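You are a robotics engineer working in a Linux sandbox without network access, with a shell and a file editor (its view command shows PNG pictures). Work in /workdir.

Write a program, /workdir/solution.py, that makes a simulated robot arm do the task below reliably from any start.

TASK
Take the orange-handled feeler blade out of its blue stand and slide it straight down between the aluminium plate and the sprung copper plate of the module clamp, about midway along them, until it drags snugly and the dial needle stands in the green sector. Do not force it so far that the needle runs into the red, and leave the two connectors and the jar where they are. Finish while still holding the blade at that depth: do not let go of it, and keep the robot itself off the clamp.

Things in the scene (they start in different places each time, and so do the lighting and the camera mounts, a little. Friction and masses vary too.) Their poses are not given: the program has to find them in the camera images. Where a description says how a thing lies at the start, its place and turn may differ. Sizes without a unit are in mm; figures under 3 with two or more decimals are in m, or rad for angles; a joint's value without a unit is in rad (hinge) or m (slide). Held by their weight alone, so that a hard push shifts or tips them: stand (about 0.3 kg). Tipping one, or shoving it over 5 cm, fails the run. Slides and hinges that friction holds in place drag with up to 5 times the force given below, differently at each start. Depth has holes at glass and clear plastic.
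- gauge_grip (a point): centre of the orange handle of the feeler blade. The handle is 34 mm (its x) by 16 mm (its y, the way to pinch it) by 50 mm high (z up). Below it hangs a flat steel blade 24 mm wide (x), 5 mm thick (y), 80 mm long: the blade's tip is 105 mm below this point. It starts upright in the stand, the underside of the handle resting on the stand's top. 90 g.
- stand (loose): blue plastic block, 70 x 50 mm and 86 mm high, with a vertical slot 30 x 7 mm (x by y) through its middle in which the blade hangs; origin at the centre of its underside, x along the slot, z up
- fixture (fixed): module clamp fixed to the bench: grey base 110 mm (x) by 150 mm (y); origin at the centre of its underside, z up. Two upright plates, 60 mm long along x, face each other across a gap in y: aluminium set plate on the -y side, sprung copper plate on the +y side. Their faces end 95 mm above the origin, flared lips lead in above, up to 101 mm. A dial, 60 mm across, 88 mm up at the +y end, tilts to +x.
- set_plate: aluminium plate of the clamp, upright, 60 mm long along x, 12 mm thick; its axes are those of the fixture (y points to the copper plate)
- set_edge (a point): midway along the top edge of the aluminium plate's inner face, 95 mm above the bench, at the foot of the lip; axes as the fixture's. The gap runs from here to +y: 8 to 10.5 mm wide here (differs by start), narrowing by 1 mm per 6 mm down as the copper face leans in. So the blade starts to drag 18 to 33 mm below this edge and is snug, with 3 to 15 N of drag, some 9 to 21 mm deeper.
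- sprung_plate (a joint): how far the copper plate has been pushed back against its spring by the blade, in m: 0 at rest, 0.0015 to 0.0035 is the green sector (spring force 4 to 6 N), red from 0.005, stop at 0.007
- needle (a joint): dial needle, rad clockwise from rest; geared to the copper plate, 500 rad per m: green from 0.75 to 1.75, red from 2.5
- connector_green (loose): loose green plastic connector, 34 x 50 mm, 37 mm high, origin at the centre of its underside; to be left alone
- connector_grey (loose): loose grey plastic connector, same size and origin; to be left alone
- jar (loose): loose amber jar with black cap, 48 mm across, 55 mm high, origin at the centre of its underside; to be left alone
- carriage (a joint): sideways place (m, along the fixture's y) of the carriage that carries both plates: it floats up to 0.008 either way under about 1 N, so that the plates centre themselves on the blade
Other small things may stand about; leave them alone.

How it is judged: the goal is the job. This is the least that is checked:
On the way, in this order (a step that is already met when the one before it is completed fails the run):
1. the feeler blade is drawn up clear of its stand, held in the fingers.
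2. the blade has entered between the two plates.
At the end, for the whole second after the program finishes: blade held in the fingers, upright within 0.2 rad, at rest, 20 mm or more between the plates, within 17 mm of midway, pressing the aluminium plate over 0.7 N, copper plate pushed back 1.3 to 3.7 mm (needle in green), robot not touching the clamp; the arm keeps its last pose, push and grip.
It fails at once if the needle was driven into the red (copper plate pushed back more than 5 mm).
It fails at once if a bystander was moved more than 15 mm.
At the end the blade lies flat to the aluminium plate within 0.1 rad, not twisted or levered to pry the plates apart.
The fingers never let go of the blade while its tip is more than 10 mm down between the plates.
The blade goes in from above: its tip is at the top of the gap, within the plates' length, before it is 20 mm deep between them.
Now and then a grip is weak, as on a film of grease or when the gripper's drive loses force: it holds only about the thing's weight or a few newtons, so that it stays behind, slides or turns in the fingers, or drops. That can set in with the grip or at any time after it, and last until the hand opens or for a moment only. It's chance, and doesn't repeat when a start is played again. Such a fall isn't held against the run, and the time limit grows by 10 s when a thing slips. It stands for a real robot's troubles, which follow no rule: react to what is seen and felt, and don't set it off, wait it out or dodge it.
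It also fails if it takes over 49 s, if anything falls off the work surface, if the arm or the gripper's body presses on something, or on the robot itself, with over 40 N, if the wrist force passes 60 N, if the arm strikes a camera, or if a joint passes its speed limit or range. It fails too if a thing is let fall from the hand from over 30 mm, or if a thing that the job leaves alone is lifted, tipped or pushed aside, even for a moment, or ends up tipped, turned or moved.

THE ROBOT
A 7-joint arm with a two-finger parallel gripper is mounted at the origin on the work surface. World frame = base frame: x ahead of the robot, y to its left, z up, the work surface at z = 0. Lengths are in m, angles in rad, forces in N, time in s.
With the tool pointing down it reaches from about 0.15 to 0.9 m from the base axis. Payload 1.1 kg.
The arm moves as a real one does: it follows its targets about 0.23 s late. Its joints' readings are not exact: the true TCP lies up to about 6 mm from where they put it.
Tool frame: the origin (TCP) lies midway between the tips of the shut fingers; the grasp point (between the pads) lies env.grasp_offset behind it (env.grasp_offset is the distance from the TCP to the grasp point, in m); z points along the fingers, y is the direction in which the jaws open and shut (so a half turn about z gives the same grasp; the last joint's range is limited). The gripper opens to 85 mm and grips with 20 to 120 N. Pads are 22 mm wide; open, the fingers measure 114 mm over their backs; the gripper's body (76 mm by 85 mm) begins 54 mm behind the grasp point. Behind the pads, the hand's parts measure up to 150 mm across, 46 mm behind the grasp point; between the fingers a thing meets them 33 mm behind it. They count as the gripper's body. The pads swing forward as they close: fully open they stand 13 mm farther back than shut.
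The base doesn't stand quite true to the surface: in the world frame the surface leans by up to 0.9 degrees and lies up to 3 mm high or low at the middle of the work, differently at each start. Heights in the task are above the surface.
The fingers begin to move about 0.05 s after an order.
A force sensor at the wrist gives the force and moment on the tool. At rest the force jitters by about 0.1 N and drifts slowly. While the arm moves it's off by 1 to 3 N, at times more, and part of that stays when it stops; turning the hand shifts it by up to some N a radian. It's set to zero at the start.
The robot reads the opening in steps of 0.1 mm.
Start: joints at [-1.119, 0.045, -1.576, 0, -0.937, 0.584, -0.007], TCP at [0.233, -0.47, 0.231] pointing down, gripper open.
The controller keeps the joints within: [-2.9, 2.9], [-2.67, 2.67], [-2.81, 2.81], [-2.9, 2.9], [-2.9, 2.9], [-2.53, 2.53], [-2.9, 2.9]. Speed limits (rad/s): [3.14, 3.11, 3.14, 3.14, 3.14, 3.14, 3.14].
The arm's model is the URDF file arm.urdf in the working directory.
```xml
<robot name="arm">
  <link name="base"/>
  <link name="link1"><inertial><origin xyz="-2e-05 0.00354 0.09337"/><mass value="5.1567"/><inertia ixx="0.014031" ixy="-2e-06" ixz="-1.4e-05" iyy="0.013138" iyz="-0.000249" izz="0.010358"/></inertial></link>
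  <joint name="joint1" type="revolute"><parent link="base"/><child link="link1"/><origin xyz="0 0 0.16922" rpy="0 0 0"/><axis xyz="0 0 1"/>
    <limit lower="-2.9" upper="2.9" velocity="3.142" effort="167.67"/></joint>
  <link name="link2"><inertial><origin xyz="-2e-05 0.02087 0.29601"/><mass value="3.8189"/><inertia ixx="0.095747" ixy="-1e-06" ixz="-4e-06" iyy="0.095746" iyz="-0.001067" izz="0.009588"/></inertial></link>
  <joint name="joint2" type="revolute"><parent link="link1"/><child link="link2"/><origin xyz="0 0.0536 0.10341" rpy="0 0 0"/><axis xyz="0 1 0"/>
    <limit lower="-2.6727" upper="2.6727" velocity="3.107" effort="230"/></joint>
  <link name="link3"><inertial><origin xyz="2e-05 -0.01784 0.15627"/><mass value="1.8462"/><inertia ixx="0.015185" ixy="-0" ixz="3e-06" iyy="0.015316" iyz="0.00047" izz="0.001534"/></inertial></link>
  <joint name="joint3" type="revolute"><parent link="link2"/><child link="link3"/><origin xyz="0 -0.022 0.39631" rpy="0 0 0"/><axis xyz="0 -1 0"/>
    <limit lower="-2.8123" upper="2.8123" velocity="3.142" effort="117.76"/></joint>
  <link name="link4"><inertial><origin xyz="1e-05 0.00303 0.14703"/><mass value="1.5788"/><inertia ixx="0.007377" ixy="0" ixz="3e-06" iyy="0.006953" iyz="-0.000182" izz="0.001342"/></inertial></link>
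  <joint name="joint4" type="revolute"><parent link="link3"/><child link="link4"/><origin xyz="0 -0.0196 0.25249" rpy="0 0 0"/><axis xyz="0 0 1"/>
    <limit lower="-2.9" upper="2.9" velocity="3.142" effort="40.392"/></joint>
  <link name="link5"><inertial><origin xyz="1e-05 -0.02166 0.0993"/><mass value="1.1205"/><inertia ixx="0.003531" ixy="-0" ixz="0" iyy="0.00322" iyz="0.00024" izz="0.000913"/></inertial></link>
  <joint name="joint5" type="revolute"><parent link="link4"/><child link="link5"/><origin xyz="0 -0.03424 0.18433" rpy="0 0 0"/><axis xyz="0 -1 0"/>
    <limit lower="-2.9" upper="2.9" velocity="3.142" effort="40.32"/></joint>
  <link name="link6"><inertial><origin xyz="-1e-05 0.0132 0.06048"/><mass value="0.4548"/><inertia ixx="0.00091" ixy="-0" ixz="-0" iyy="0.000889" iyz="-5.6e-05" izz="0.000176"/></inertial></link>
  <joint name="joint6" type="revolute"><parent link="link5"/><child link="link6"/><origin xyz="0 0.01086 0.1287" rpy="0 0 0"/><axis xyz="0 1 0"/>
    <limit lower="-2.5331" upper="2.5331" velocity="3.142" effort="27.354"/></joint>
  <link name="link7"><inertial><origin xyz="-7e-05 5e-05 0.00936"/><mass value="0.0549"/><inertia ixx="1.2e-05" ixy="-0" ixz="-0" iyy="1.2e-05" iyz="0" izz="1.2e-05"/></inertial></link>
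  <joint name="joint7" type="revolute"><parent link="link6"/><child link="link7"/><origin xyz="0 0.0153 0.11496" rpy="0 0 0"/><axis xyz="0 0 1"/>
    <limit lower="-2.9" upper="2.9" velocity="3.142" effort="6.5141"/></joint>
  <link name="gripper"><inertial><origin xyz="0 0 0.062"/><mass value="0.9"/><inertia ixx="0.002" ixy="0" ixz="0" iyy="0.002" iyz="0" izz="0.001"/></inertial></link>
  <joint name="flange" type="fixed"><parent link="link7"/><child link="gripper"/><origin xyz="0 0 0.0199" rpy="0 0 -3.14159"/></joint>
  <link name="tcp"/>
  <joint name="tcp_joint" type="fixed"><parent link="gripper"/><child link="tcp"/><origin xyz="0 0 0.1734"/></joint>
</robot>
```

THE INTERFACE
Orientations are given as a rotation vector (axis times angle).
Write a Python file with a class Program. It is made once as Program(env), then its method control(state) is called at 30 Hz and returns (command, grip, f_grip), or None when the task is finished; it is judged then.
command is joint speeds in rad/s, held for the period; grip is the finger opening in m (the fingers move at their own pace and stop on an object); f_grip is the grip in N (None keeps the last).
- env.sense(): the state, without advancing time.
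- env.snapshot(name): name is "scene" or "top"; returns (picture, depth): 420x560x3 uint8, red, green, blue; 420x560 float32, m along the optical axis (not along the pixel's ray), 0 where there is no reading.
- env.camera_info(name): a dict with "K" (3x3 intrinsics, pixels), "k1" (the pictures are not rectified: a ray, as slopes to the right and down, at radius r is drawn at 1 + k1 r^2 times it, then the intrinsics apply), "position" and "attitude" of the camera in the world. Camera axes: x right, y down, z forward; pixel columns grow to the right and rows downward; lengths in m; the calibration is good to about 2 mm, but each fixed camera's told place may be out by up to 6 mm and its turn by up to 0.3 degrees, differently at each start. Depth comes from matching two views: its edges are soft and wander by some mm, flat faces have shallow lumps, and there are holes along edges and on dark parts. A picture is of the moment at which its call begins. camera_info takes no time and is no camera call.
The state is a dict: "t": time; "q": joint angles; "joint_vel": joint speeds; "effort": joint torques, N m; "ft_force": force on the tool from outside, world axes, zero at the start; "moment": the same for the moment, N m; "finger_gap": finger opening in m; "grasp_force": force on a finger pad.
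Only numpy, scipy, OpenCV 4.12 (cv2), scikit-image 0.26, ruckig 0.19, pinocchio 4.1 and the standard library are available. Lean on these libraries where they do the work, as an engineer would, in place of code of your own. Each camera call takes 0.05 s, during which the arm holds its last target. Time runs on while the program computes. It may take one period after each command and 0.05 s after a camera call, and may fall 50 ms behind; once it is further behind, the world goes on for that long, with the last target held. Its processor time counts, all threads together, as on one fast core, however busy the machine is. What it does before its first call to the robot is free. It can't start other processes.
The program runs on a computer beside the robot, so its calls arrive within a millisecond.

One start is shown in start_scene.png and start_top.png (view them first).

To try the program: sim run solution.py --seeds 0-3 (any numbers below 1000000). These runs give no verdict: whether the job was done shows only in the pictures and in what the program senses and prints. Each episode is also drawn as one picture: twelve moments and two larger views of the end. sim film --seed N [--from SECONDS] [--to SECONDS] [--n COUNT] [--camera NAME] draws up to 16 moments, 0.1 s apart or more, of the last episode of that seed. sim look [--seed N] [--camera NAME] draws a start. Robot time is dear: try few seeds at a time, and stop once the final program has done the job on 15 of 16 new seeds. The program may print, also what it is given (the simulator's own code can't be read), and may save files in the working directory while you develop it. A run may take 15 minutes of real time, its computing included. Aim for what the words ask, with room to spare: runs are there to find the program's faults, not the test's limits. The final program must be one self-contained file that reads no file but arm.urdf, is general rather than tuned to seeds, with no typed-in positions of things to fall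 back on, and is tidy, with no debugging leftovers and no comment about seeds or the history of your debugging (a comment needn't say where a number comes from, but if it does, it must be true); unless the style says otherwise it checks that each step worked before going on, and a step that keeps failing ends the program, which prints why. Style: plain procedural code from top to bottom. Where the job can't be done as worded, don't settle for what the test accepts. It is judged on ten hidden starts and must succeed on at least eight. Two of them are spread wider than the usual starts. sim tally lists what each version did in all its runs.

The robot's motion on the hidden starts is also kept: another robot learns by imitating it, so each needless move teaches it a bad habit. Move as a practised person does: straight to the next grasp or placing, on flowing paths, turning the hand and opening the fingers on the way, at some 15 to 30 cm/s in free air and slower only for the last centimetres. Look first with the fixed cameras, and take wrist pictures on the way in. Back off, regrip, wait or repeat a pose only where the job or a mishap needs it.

```bash
cd /workdir; ls -la; sim --help; cat arm.urdf | head -5; nproc
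```

View /workdir/start_scene.png

View /workdir/start_top.png

```text
total 600
drwxr-xr-x  3 agent agent   4096 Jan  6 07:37 .
drwxr-xr-x 23 root  root    4096 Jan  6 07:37 ..
-rw-r--r--  1 agent agent   3468 Jan  1  1970 arm.urdf
drwxr-xr-x  2 agent agent   4096 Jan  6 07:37 pics
-rw-r--r--  1 agent agent 315636 Jan  1  1970 start_scene.png
-rw-r--r--  1 agent agent 276125 Jan  1  1970 start_top.png
usage: sim [-h] {run,look,film,tally} ...

positional arguments:
  {run,look,film,tally}

options:
  -h, --help            show this help message and exit
<robot name="arm">
  <link name="base"/>
  <link name="link1"><inertial><origin xyz="-2e-05 0.00354 0.09337"/><mass value="5.1567"/><inertia ixx="0.014031" ixy="-2e-06" ixz="-1.4e-05" iyy="0.013138" iyz="-0.000249" izz="0.010358"/></inertial></link>
  <joint name="joint1" type="revolute"><parent link="base"/><child link="link1"/><origin xyz="0 0 0.16922" rpy="0 0 0"/><axis xyz="0 0 1"/>
    <limit lower="-2.9" upper="2.9" velocity="3.142" effort="167.67"/></joint>
4
```

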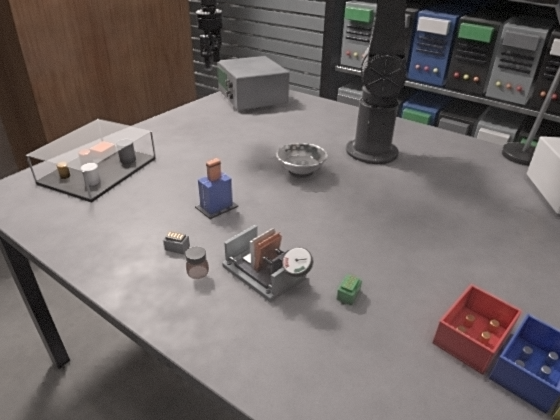

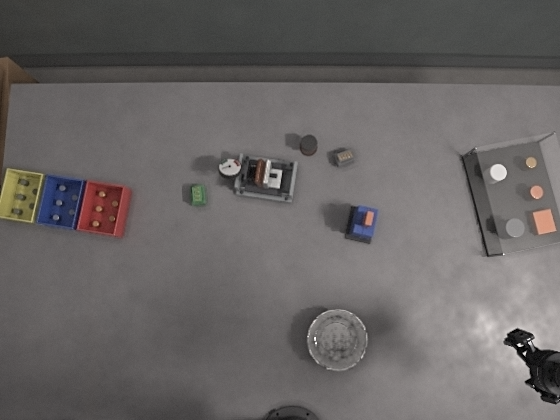

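```bash
cd /workdir; sim run --help; sim look --help; sim film --help; sim tally; ls pics; python3 -c "import matplotlib; print('mpl')"; python3 -c "import PIL; print('pil')"; python3 -V
```

```text
usage: sim run [-h] [--seeds SEEDS] [--film] program

positional arguments:
  program

options:
  -h, --help     show this help message and exit
  --seeds SEEDS
  --film
usage: sim look [-h] [--seed SEED] [--camera CAMERA]

options:
  -h, --help       show this help message and exit
  --seed SEED
  --camera CAMERA
usage: sim film [-h] [--seed SEED] [--from START] [--to STOP] [--n N]
                [--camera CAMERA]

options:
  -h, --help       show this help message and exit
  --seed SEED
  --from START
  --to STOP
  --n N
  --camera CAMERA
no runs yet
pil
Python 3.13.15
Traceback (most recent call last):
  File "<string>", line 1, in <module>
    import matplotlib; print('mpl')
    ^^^^^^^^^^^^^^^^^
ModuleNotFoundError: No module named 'matplotlib'
```

```bash
cd /workdir; mkdir -p data; cat > capture.py <<'E'
import numpy as np, pickle, glob, time
class Program:
    def __init__(s, env):
        s.env=env
    def control(s, st):
        d={'st':st,'go':s.env.grasp_offset}
        for n in ('scene','top'):
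            d[n]=[s.env.snapshot(n) for _ in range(2)]; d[n+'_info']=s.env.camera_info(n)
        key='%.5f_%.5f'%tuple(d['top_info']['position'][:2])
        pickle.dump(d,open('data/cap_%d.pkl'%time.time_ns(),'wb'))
        print(key, d['go'], d['top_info'], d['scene_info'], st, [a for a in dir(s.env) if a[0]!='_'])
        return None
E
sim run capture.py --seeds 0-1; ls data pics
```

```text
seed 0: ran (1.5 s)
  peaks (forces smoothed over 0.04 s; joint_speed as a share of its limit): {'wrist_N': 0.03, 'joint_speed': 0.0}
  printed:
    0.38688_0.00018 0.0187 {'K': array([[472.39275845,   0.        , 289.173607  ],
           [  0.        , 472.39275845, 212.85886253],
           [  0.        ,   0.        ,   1.        ]]), 'k1': -0.05484106009139896, 'position': array([3.86881093e-01, 1.78087639e-04, 1.21798512e+00]), 'attitude': array([-2.11818548,  2.13494544, -0.18155052])} {'K': array([[433.33103478,   0.        , 275.15534218],
           [  0.        , 433.33103478, 213.56438948],
           [  0.        ,   0.        ,   1.        ]]), 'k1': -0.08373447391675028, 'position': array([1.22452291, 0.50244761, 0.66710759]), 'attitude': array([-1.09454841, -2.21892023,  1.12790469])} {'t': 0.0, 'q': array([-1.11850088e+00,  4.51933999e-02, -1.57653468e+00,  7.91436713e-05,
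           -9.36939764e-01,  5.84393445e-01, -7.49420336e-03]), 'joint_vel': array([-1.35893996e-03, -6.07999831e-04, -9.12912586e-04, -5.73307005e-05,
           -2.57373685e-04,  1.51760059e-03,  9.51527917e-05]), 'effort': array([-1.30251471e-01, -2.25283501e+01,  2.14421746e+01, -6.99987517e-01,
            1.55868386e+00, -4.32973013e-03,  3.39060762e-02]), 'ft_force': array([0., 0., 0.]), 'moment': array([-0.00374321, -0.00242125, -0.00563038]), 'grasp_force': 0.0, 'finger_gap': 0.08541} ['Unreachable', 'camera_info', 'grasp_offset', 'sense', 'snapshot']
seed 1: ran (1.5 s)
  peaks (forces smoothed over 0.04 s; joint_speed as a share of its limit): {'wrist_N': 0.02, 'joint_speed': 0.0}
  printed:
    0.38444_0.02194 0.0187 {'K': array([[472.39275845,   0.        , 289.173607  ],
           [  0.        , 472.39275845, 212.85886253],
           [  0.        ,   0.        ,   1.        ]]), 'k1': -0.05484106009139896, 'position': array([0.38443792, 0.02193755, 1.23881811]), 'attitude': array([-2.10891912,  2.15193404, -0.18246807])} {'K': array([[433.33103478,   0.        , 275.15534218],
           [  0.        , 433.33103478, 213.56438948],
           [  0.        ,   0.        ,   1.        ]]), 'k1': -0.08373447391675028, 'position': array([1.23480471, 0.48709381, 0.61355124]), 'attitude': array([-1.11422526, -2.16777408,  1.14669083])} {'t': 0.0, 'q': array([-1.11850535e+00,  4.51959668e-02, -1.57653925e+00,  6.84252510e-05,
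           -9.36937339e-01,  5.84402136e-01, -7.50171264e-03]), 'joint_vel': array([-0.00121632, -0.00020546,  0.00159958,  0.00090775, -0.0003377 ,
            0.00051042,  0.0001942 ]), 'effort': array([ 2.24403537e-01, -2.90174178e+01,  2.14435536e+01, -5.91578687e-01,
            1.57829080e+00,  1.57314884e-02,  3.33582506e-02]), 'ft_force': array([0., 0., 0.]), 'moment': array([ 0.00555612, -0.01271214,  0.00376102]), 'grasp_force': 0.0, 'finger_gap': 0.08541} ['Unreachable', 'camera_info', 'grasp_offset', 'sense', 'snapshot']
2 run
data:
cap_1799221059791532848.pkl
cap_1799221060380268639.pkl

pics:
```

```bash
cd /workdir; sim run capture.py --seeds 2-17 | grep -c ran; ls data pics; cat > view.py <<'E'
import pickle,glob,cv2,numpy as np
fs=sorted(glob.glob('data/cap_*'))
for n in ('scene','top'):
    ims=[pickle.load(open(f,'rb'))[n][0][0][:,:,::-1] for f in fs[:12]]
    cv2.imwrite('m_%s.png'%n,np.vstack([np.hstack(ims[i:i+3]) for i in range(0,12,3)]))
E
python3 view.py
```

View /workdir/m_scene.png

View /workdir/m_top.png

```text
16
data:
cap_1799221059791532848.pkl
cap_1799221060380268639.pkl
cap_1799221078392669869.pkl
cap_1799221078407995329.pkl
cap_1799221078436061596.pkl
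cap_1799221078481068578.pkl
cap_1799221085804496309.pkl
cap_1799221085885153058.pkl
cap_1799221085911099392.pkl
cap_1799221086004519903.pkl
cap_1799221092693461294.pkl
cap_1799221092918832151.pkl
cap_1799221092934252083.pkl
cap_1799221092945919744.pkl
cap_1799221099138416509.pkl
cap_1799221099438227214.pkl
cap_1799221099543944162.pkl
cap_1799221099561959137.pkl

pics:
```

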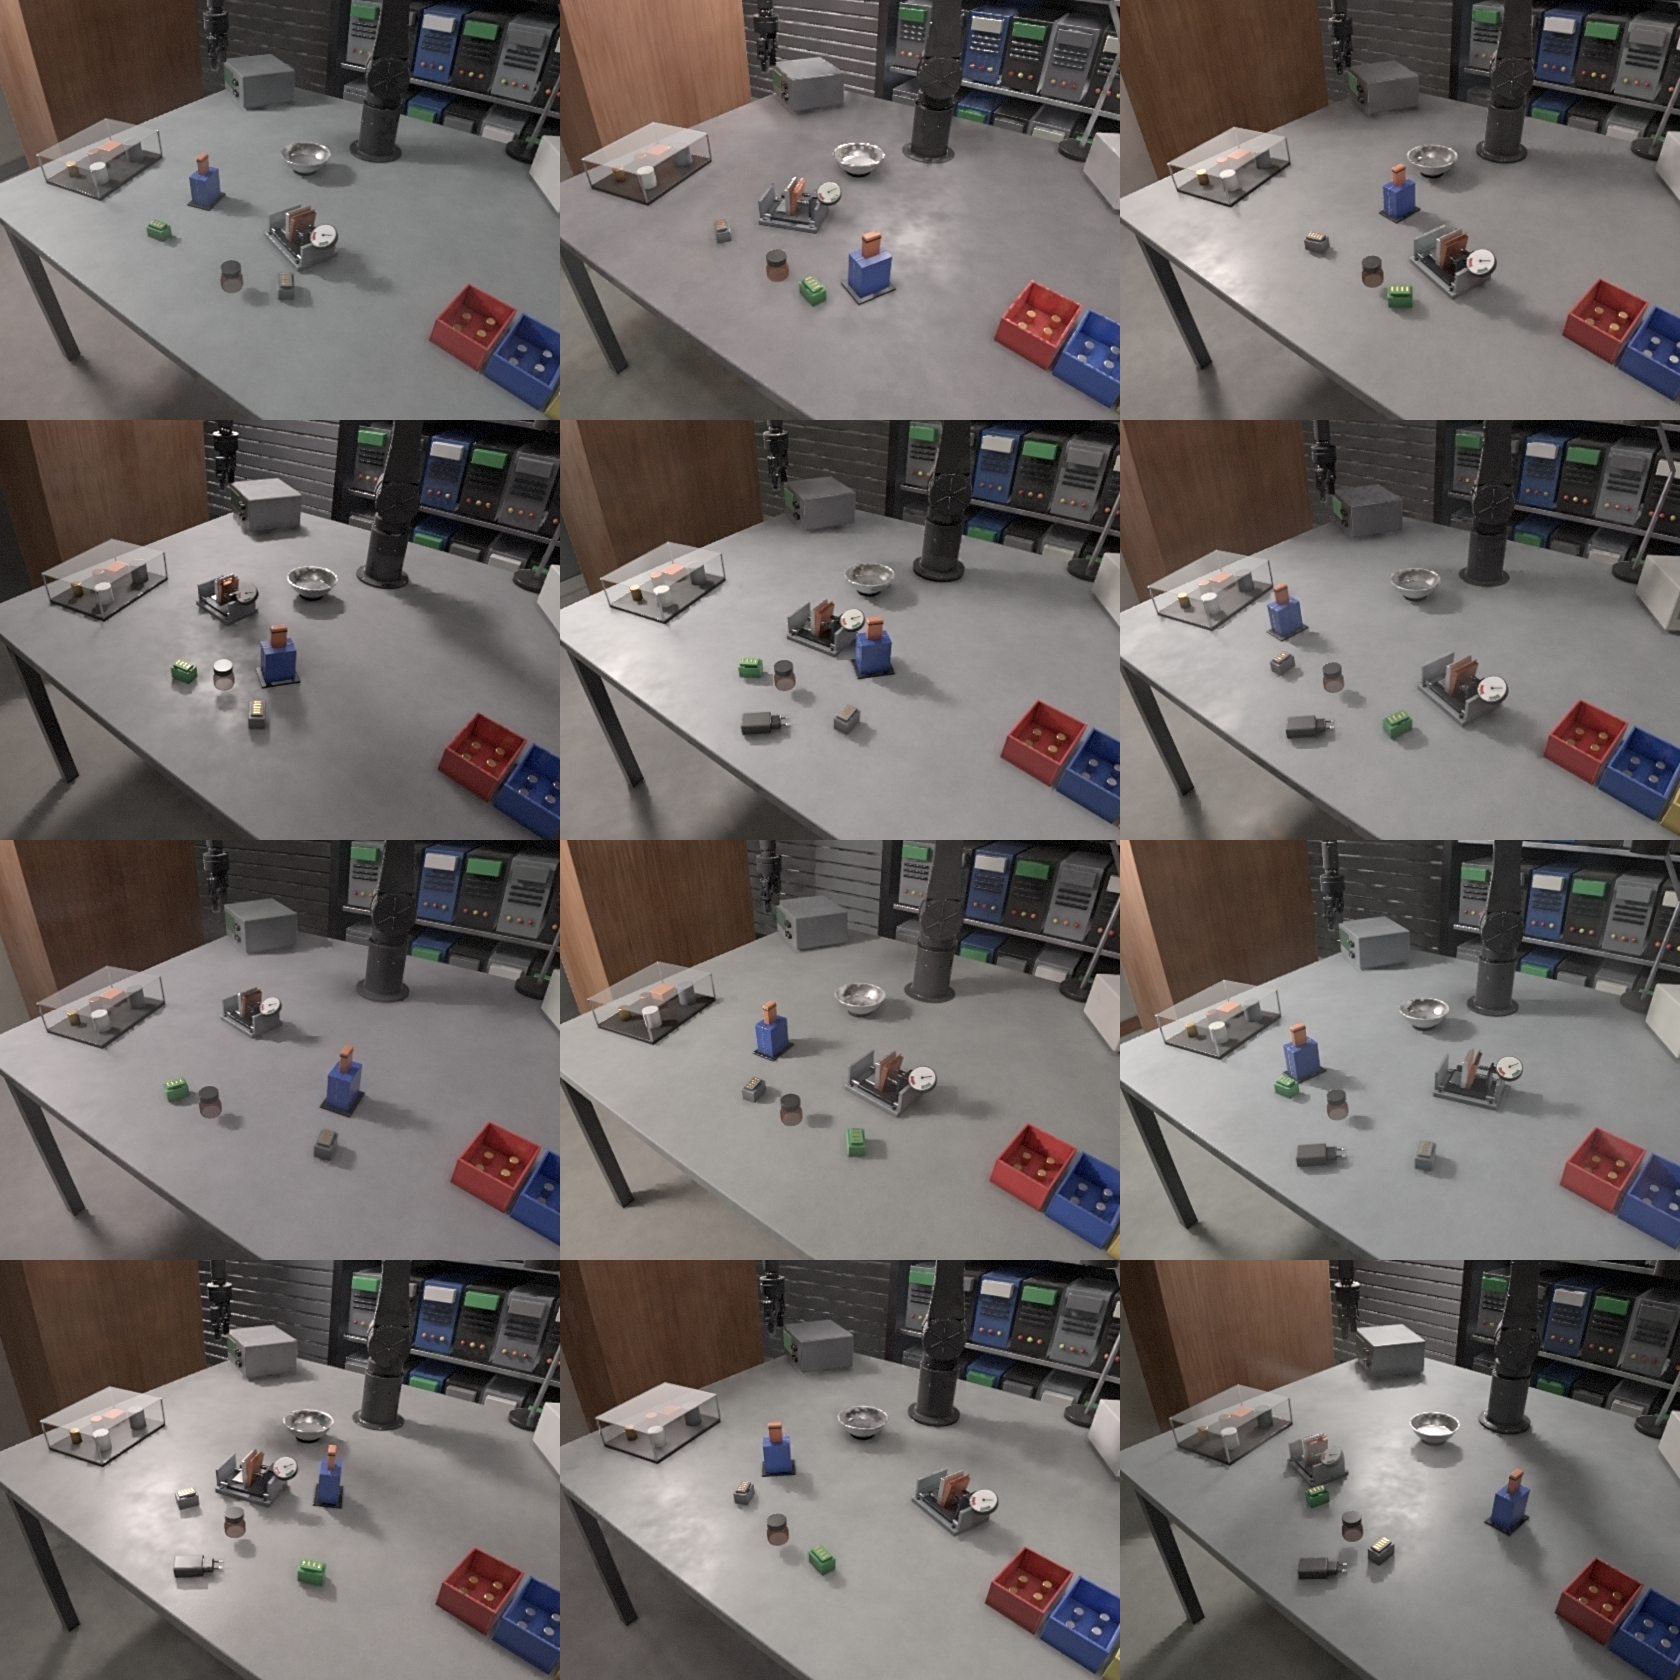

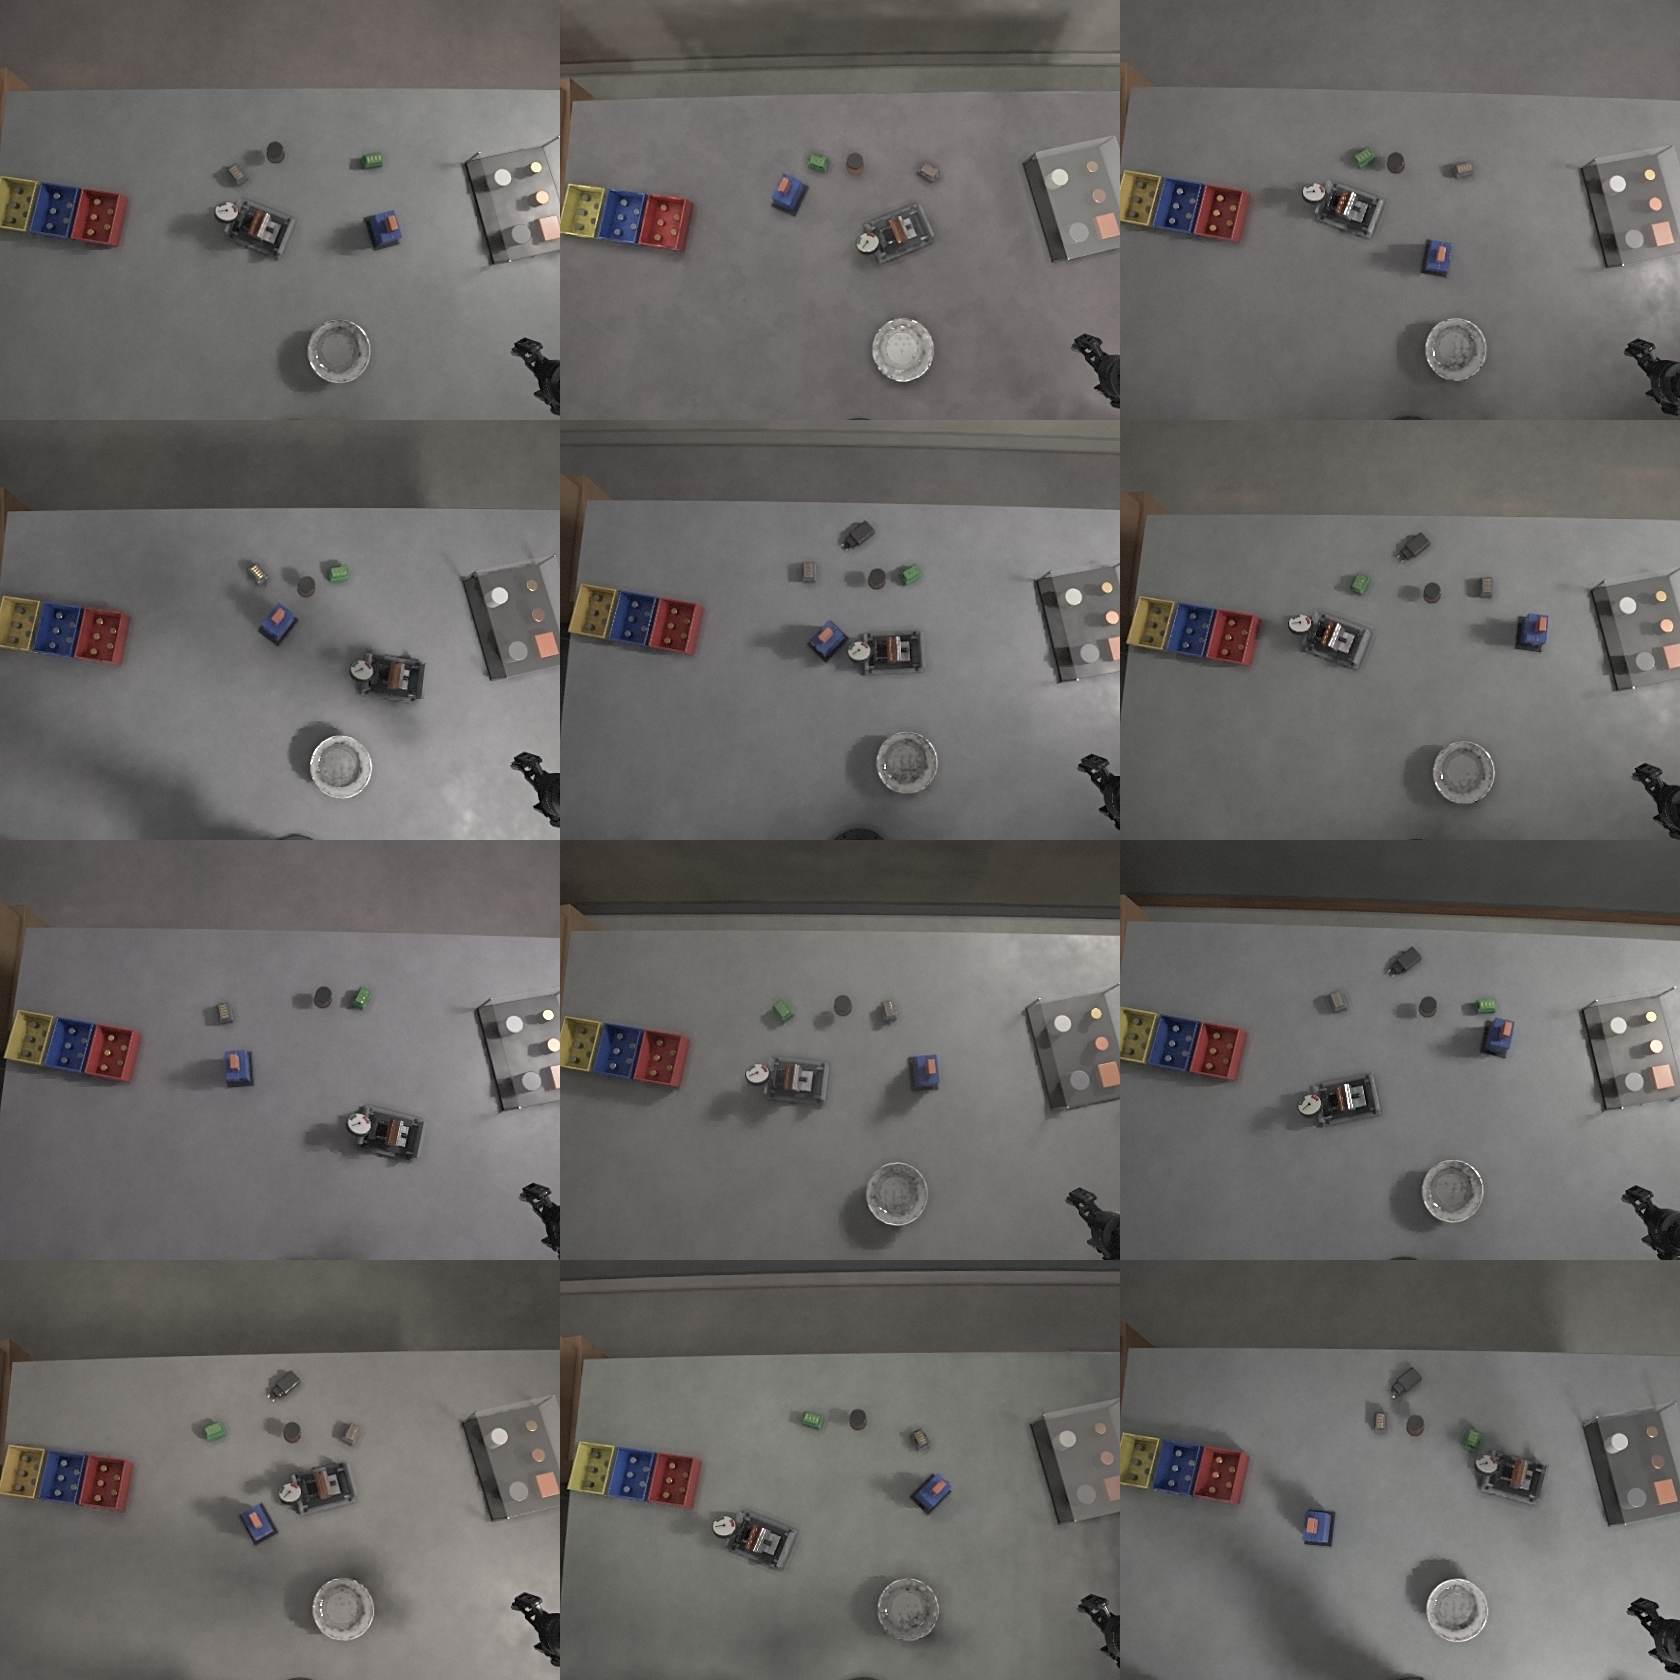

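```bash
cd /workdir; cat > lib.py <<'E'
import pickle,glob,cv2,numpy as np
from scipy.spatial.transform import Rotation as Rot
fs=sorted(glob.glob('data/cap_*'))
def load(i): return pickle.load(open(fs[i],'rb'))
def rays(info):
    K=info['K'];v,u=np.mgrid[:420,:560]
    p=np.stack([(u-K[0,2])/K[0,0],(v-K[1,2])/K[1,1]],-1); r=p.copy()
    for _ in range(6): r=p/(1+info['k1']*(r**2).sum(-1,keepdims=True))
    return np.concatenate([r,np.ones((420,560,1))],-1)@Rot.from_rotvec(info['attitude']).as_matrix().T
def cloud(d,info): return rays(info)*d[...,None]+info['position']
def proj(P,info):
    c=(P-info['position'])@Rot.from_rotvec(info['attitude']).as_matrix()
    r=c[...,:2]/c[...,2:]; r=r*(1+info['k1']*(r**2).sum(-1,keepdims=True))
    K=info['K']; return r*[K[0,0],K[1,1]]+K[:2,2]
E
cat > v2.py <<'E'
from lib import *
import sys
rows=[]
for i in map(int,sys.argv[2:]):
    d=load(i); P=cloud(d['top'][0][1],d['top_info']); im=d['top'][0][0].astype(int)
    m=(P[...,2]>.07)&(P[...,2]<.15)&(abs(P[...,1])<.4)&(P[...,0]>.35)&(P[...,0]<.8)&(im[...,0]>im[...,2]+25)
    if sys.argv[1]=='f': c=np.median(P[m&(P[...,2]<.105)],0)-[0,0,.03]
    else: c=np.median(P[m&(P[...,2]>.125)],0)-[0,0,.05]
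    row=[]
    for n in('top','scene'):
        im,de=d[n][0]; u,v=proj(c,d[n+'_info']).astype(int); s=np.s_[v-40:v+40,u-48:u+48]
        z=cloud(de,d[n+'_info'])[...,2]
        zc=cv2.applyColorMap(np.clip(z/.14*255,0,255).astype(np.uint8),cv2.COLORMAP_TURBO); zc[de==0]=0
        row+=[cv2.resize(im[s][...,::-1],None,fx=5,fy=5,interpolation=cv2.INTER_CUBIC),cv2.resize(zc[s],None,fx=5,fy=5,interpolation=0)]
    rows.append(np.hstack(row))
cv2.imwrite('z_%s.png'%sys.argv[1],np.vstack(rows))
E
python3 v2.py f 0 1 3 5; python3 v2.py s 0 1 3
```

View /workdir/z_f.png

View /workdir/z_s.png

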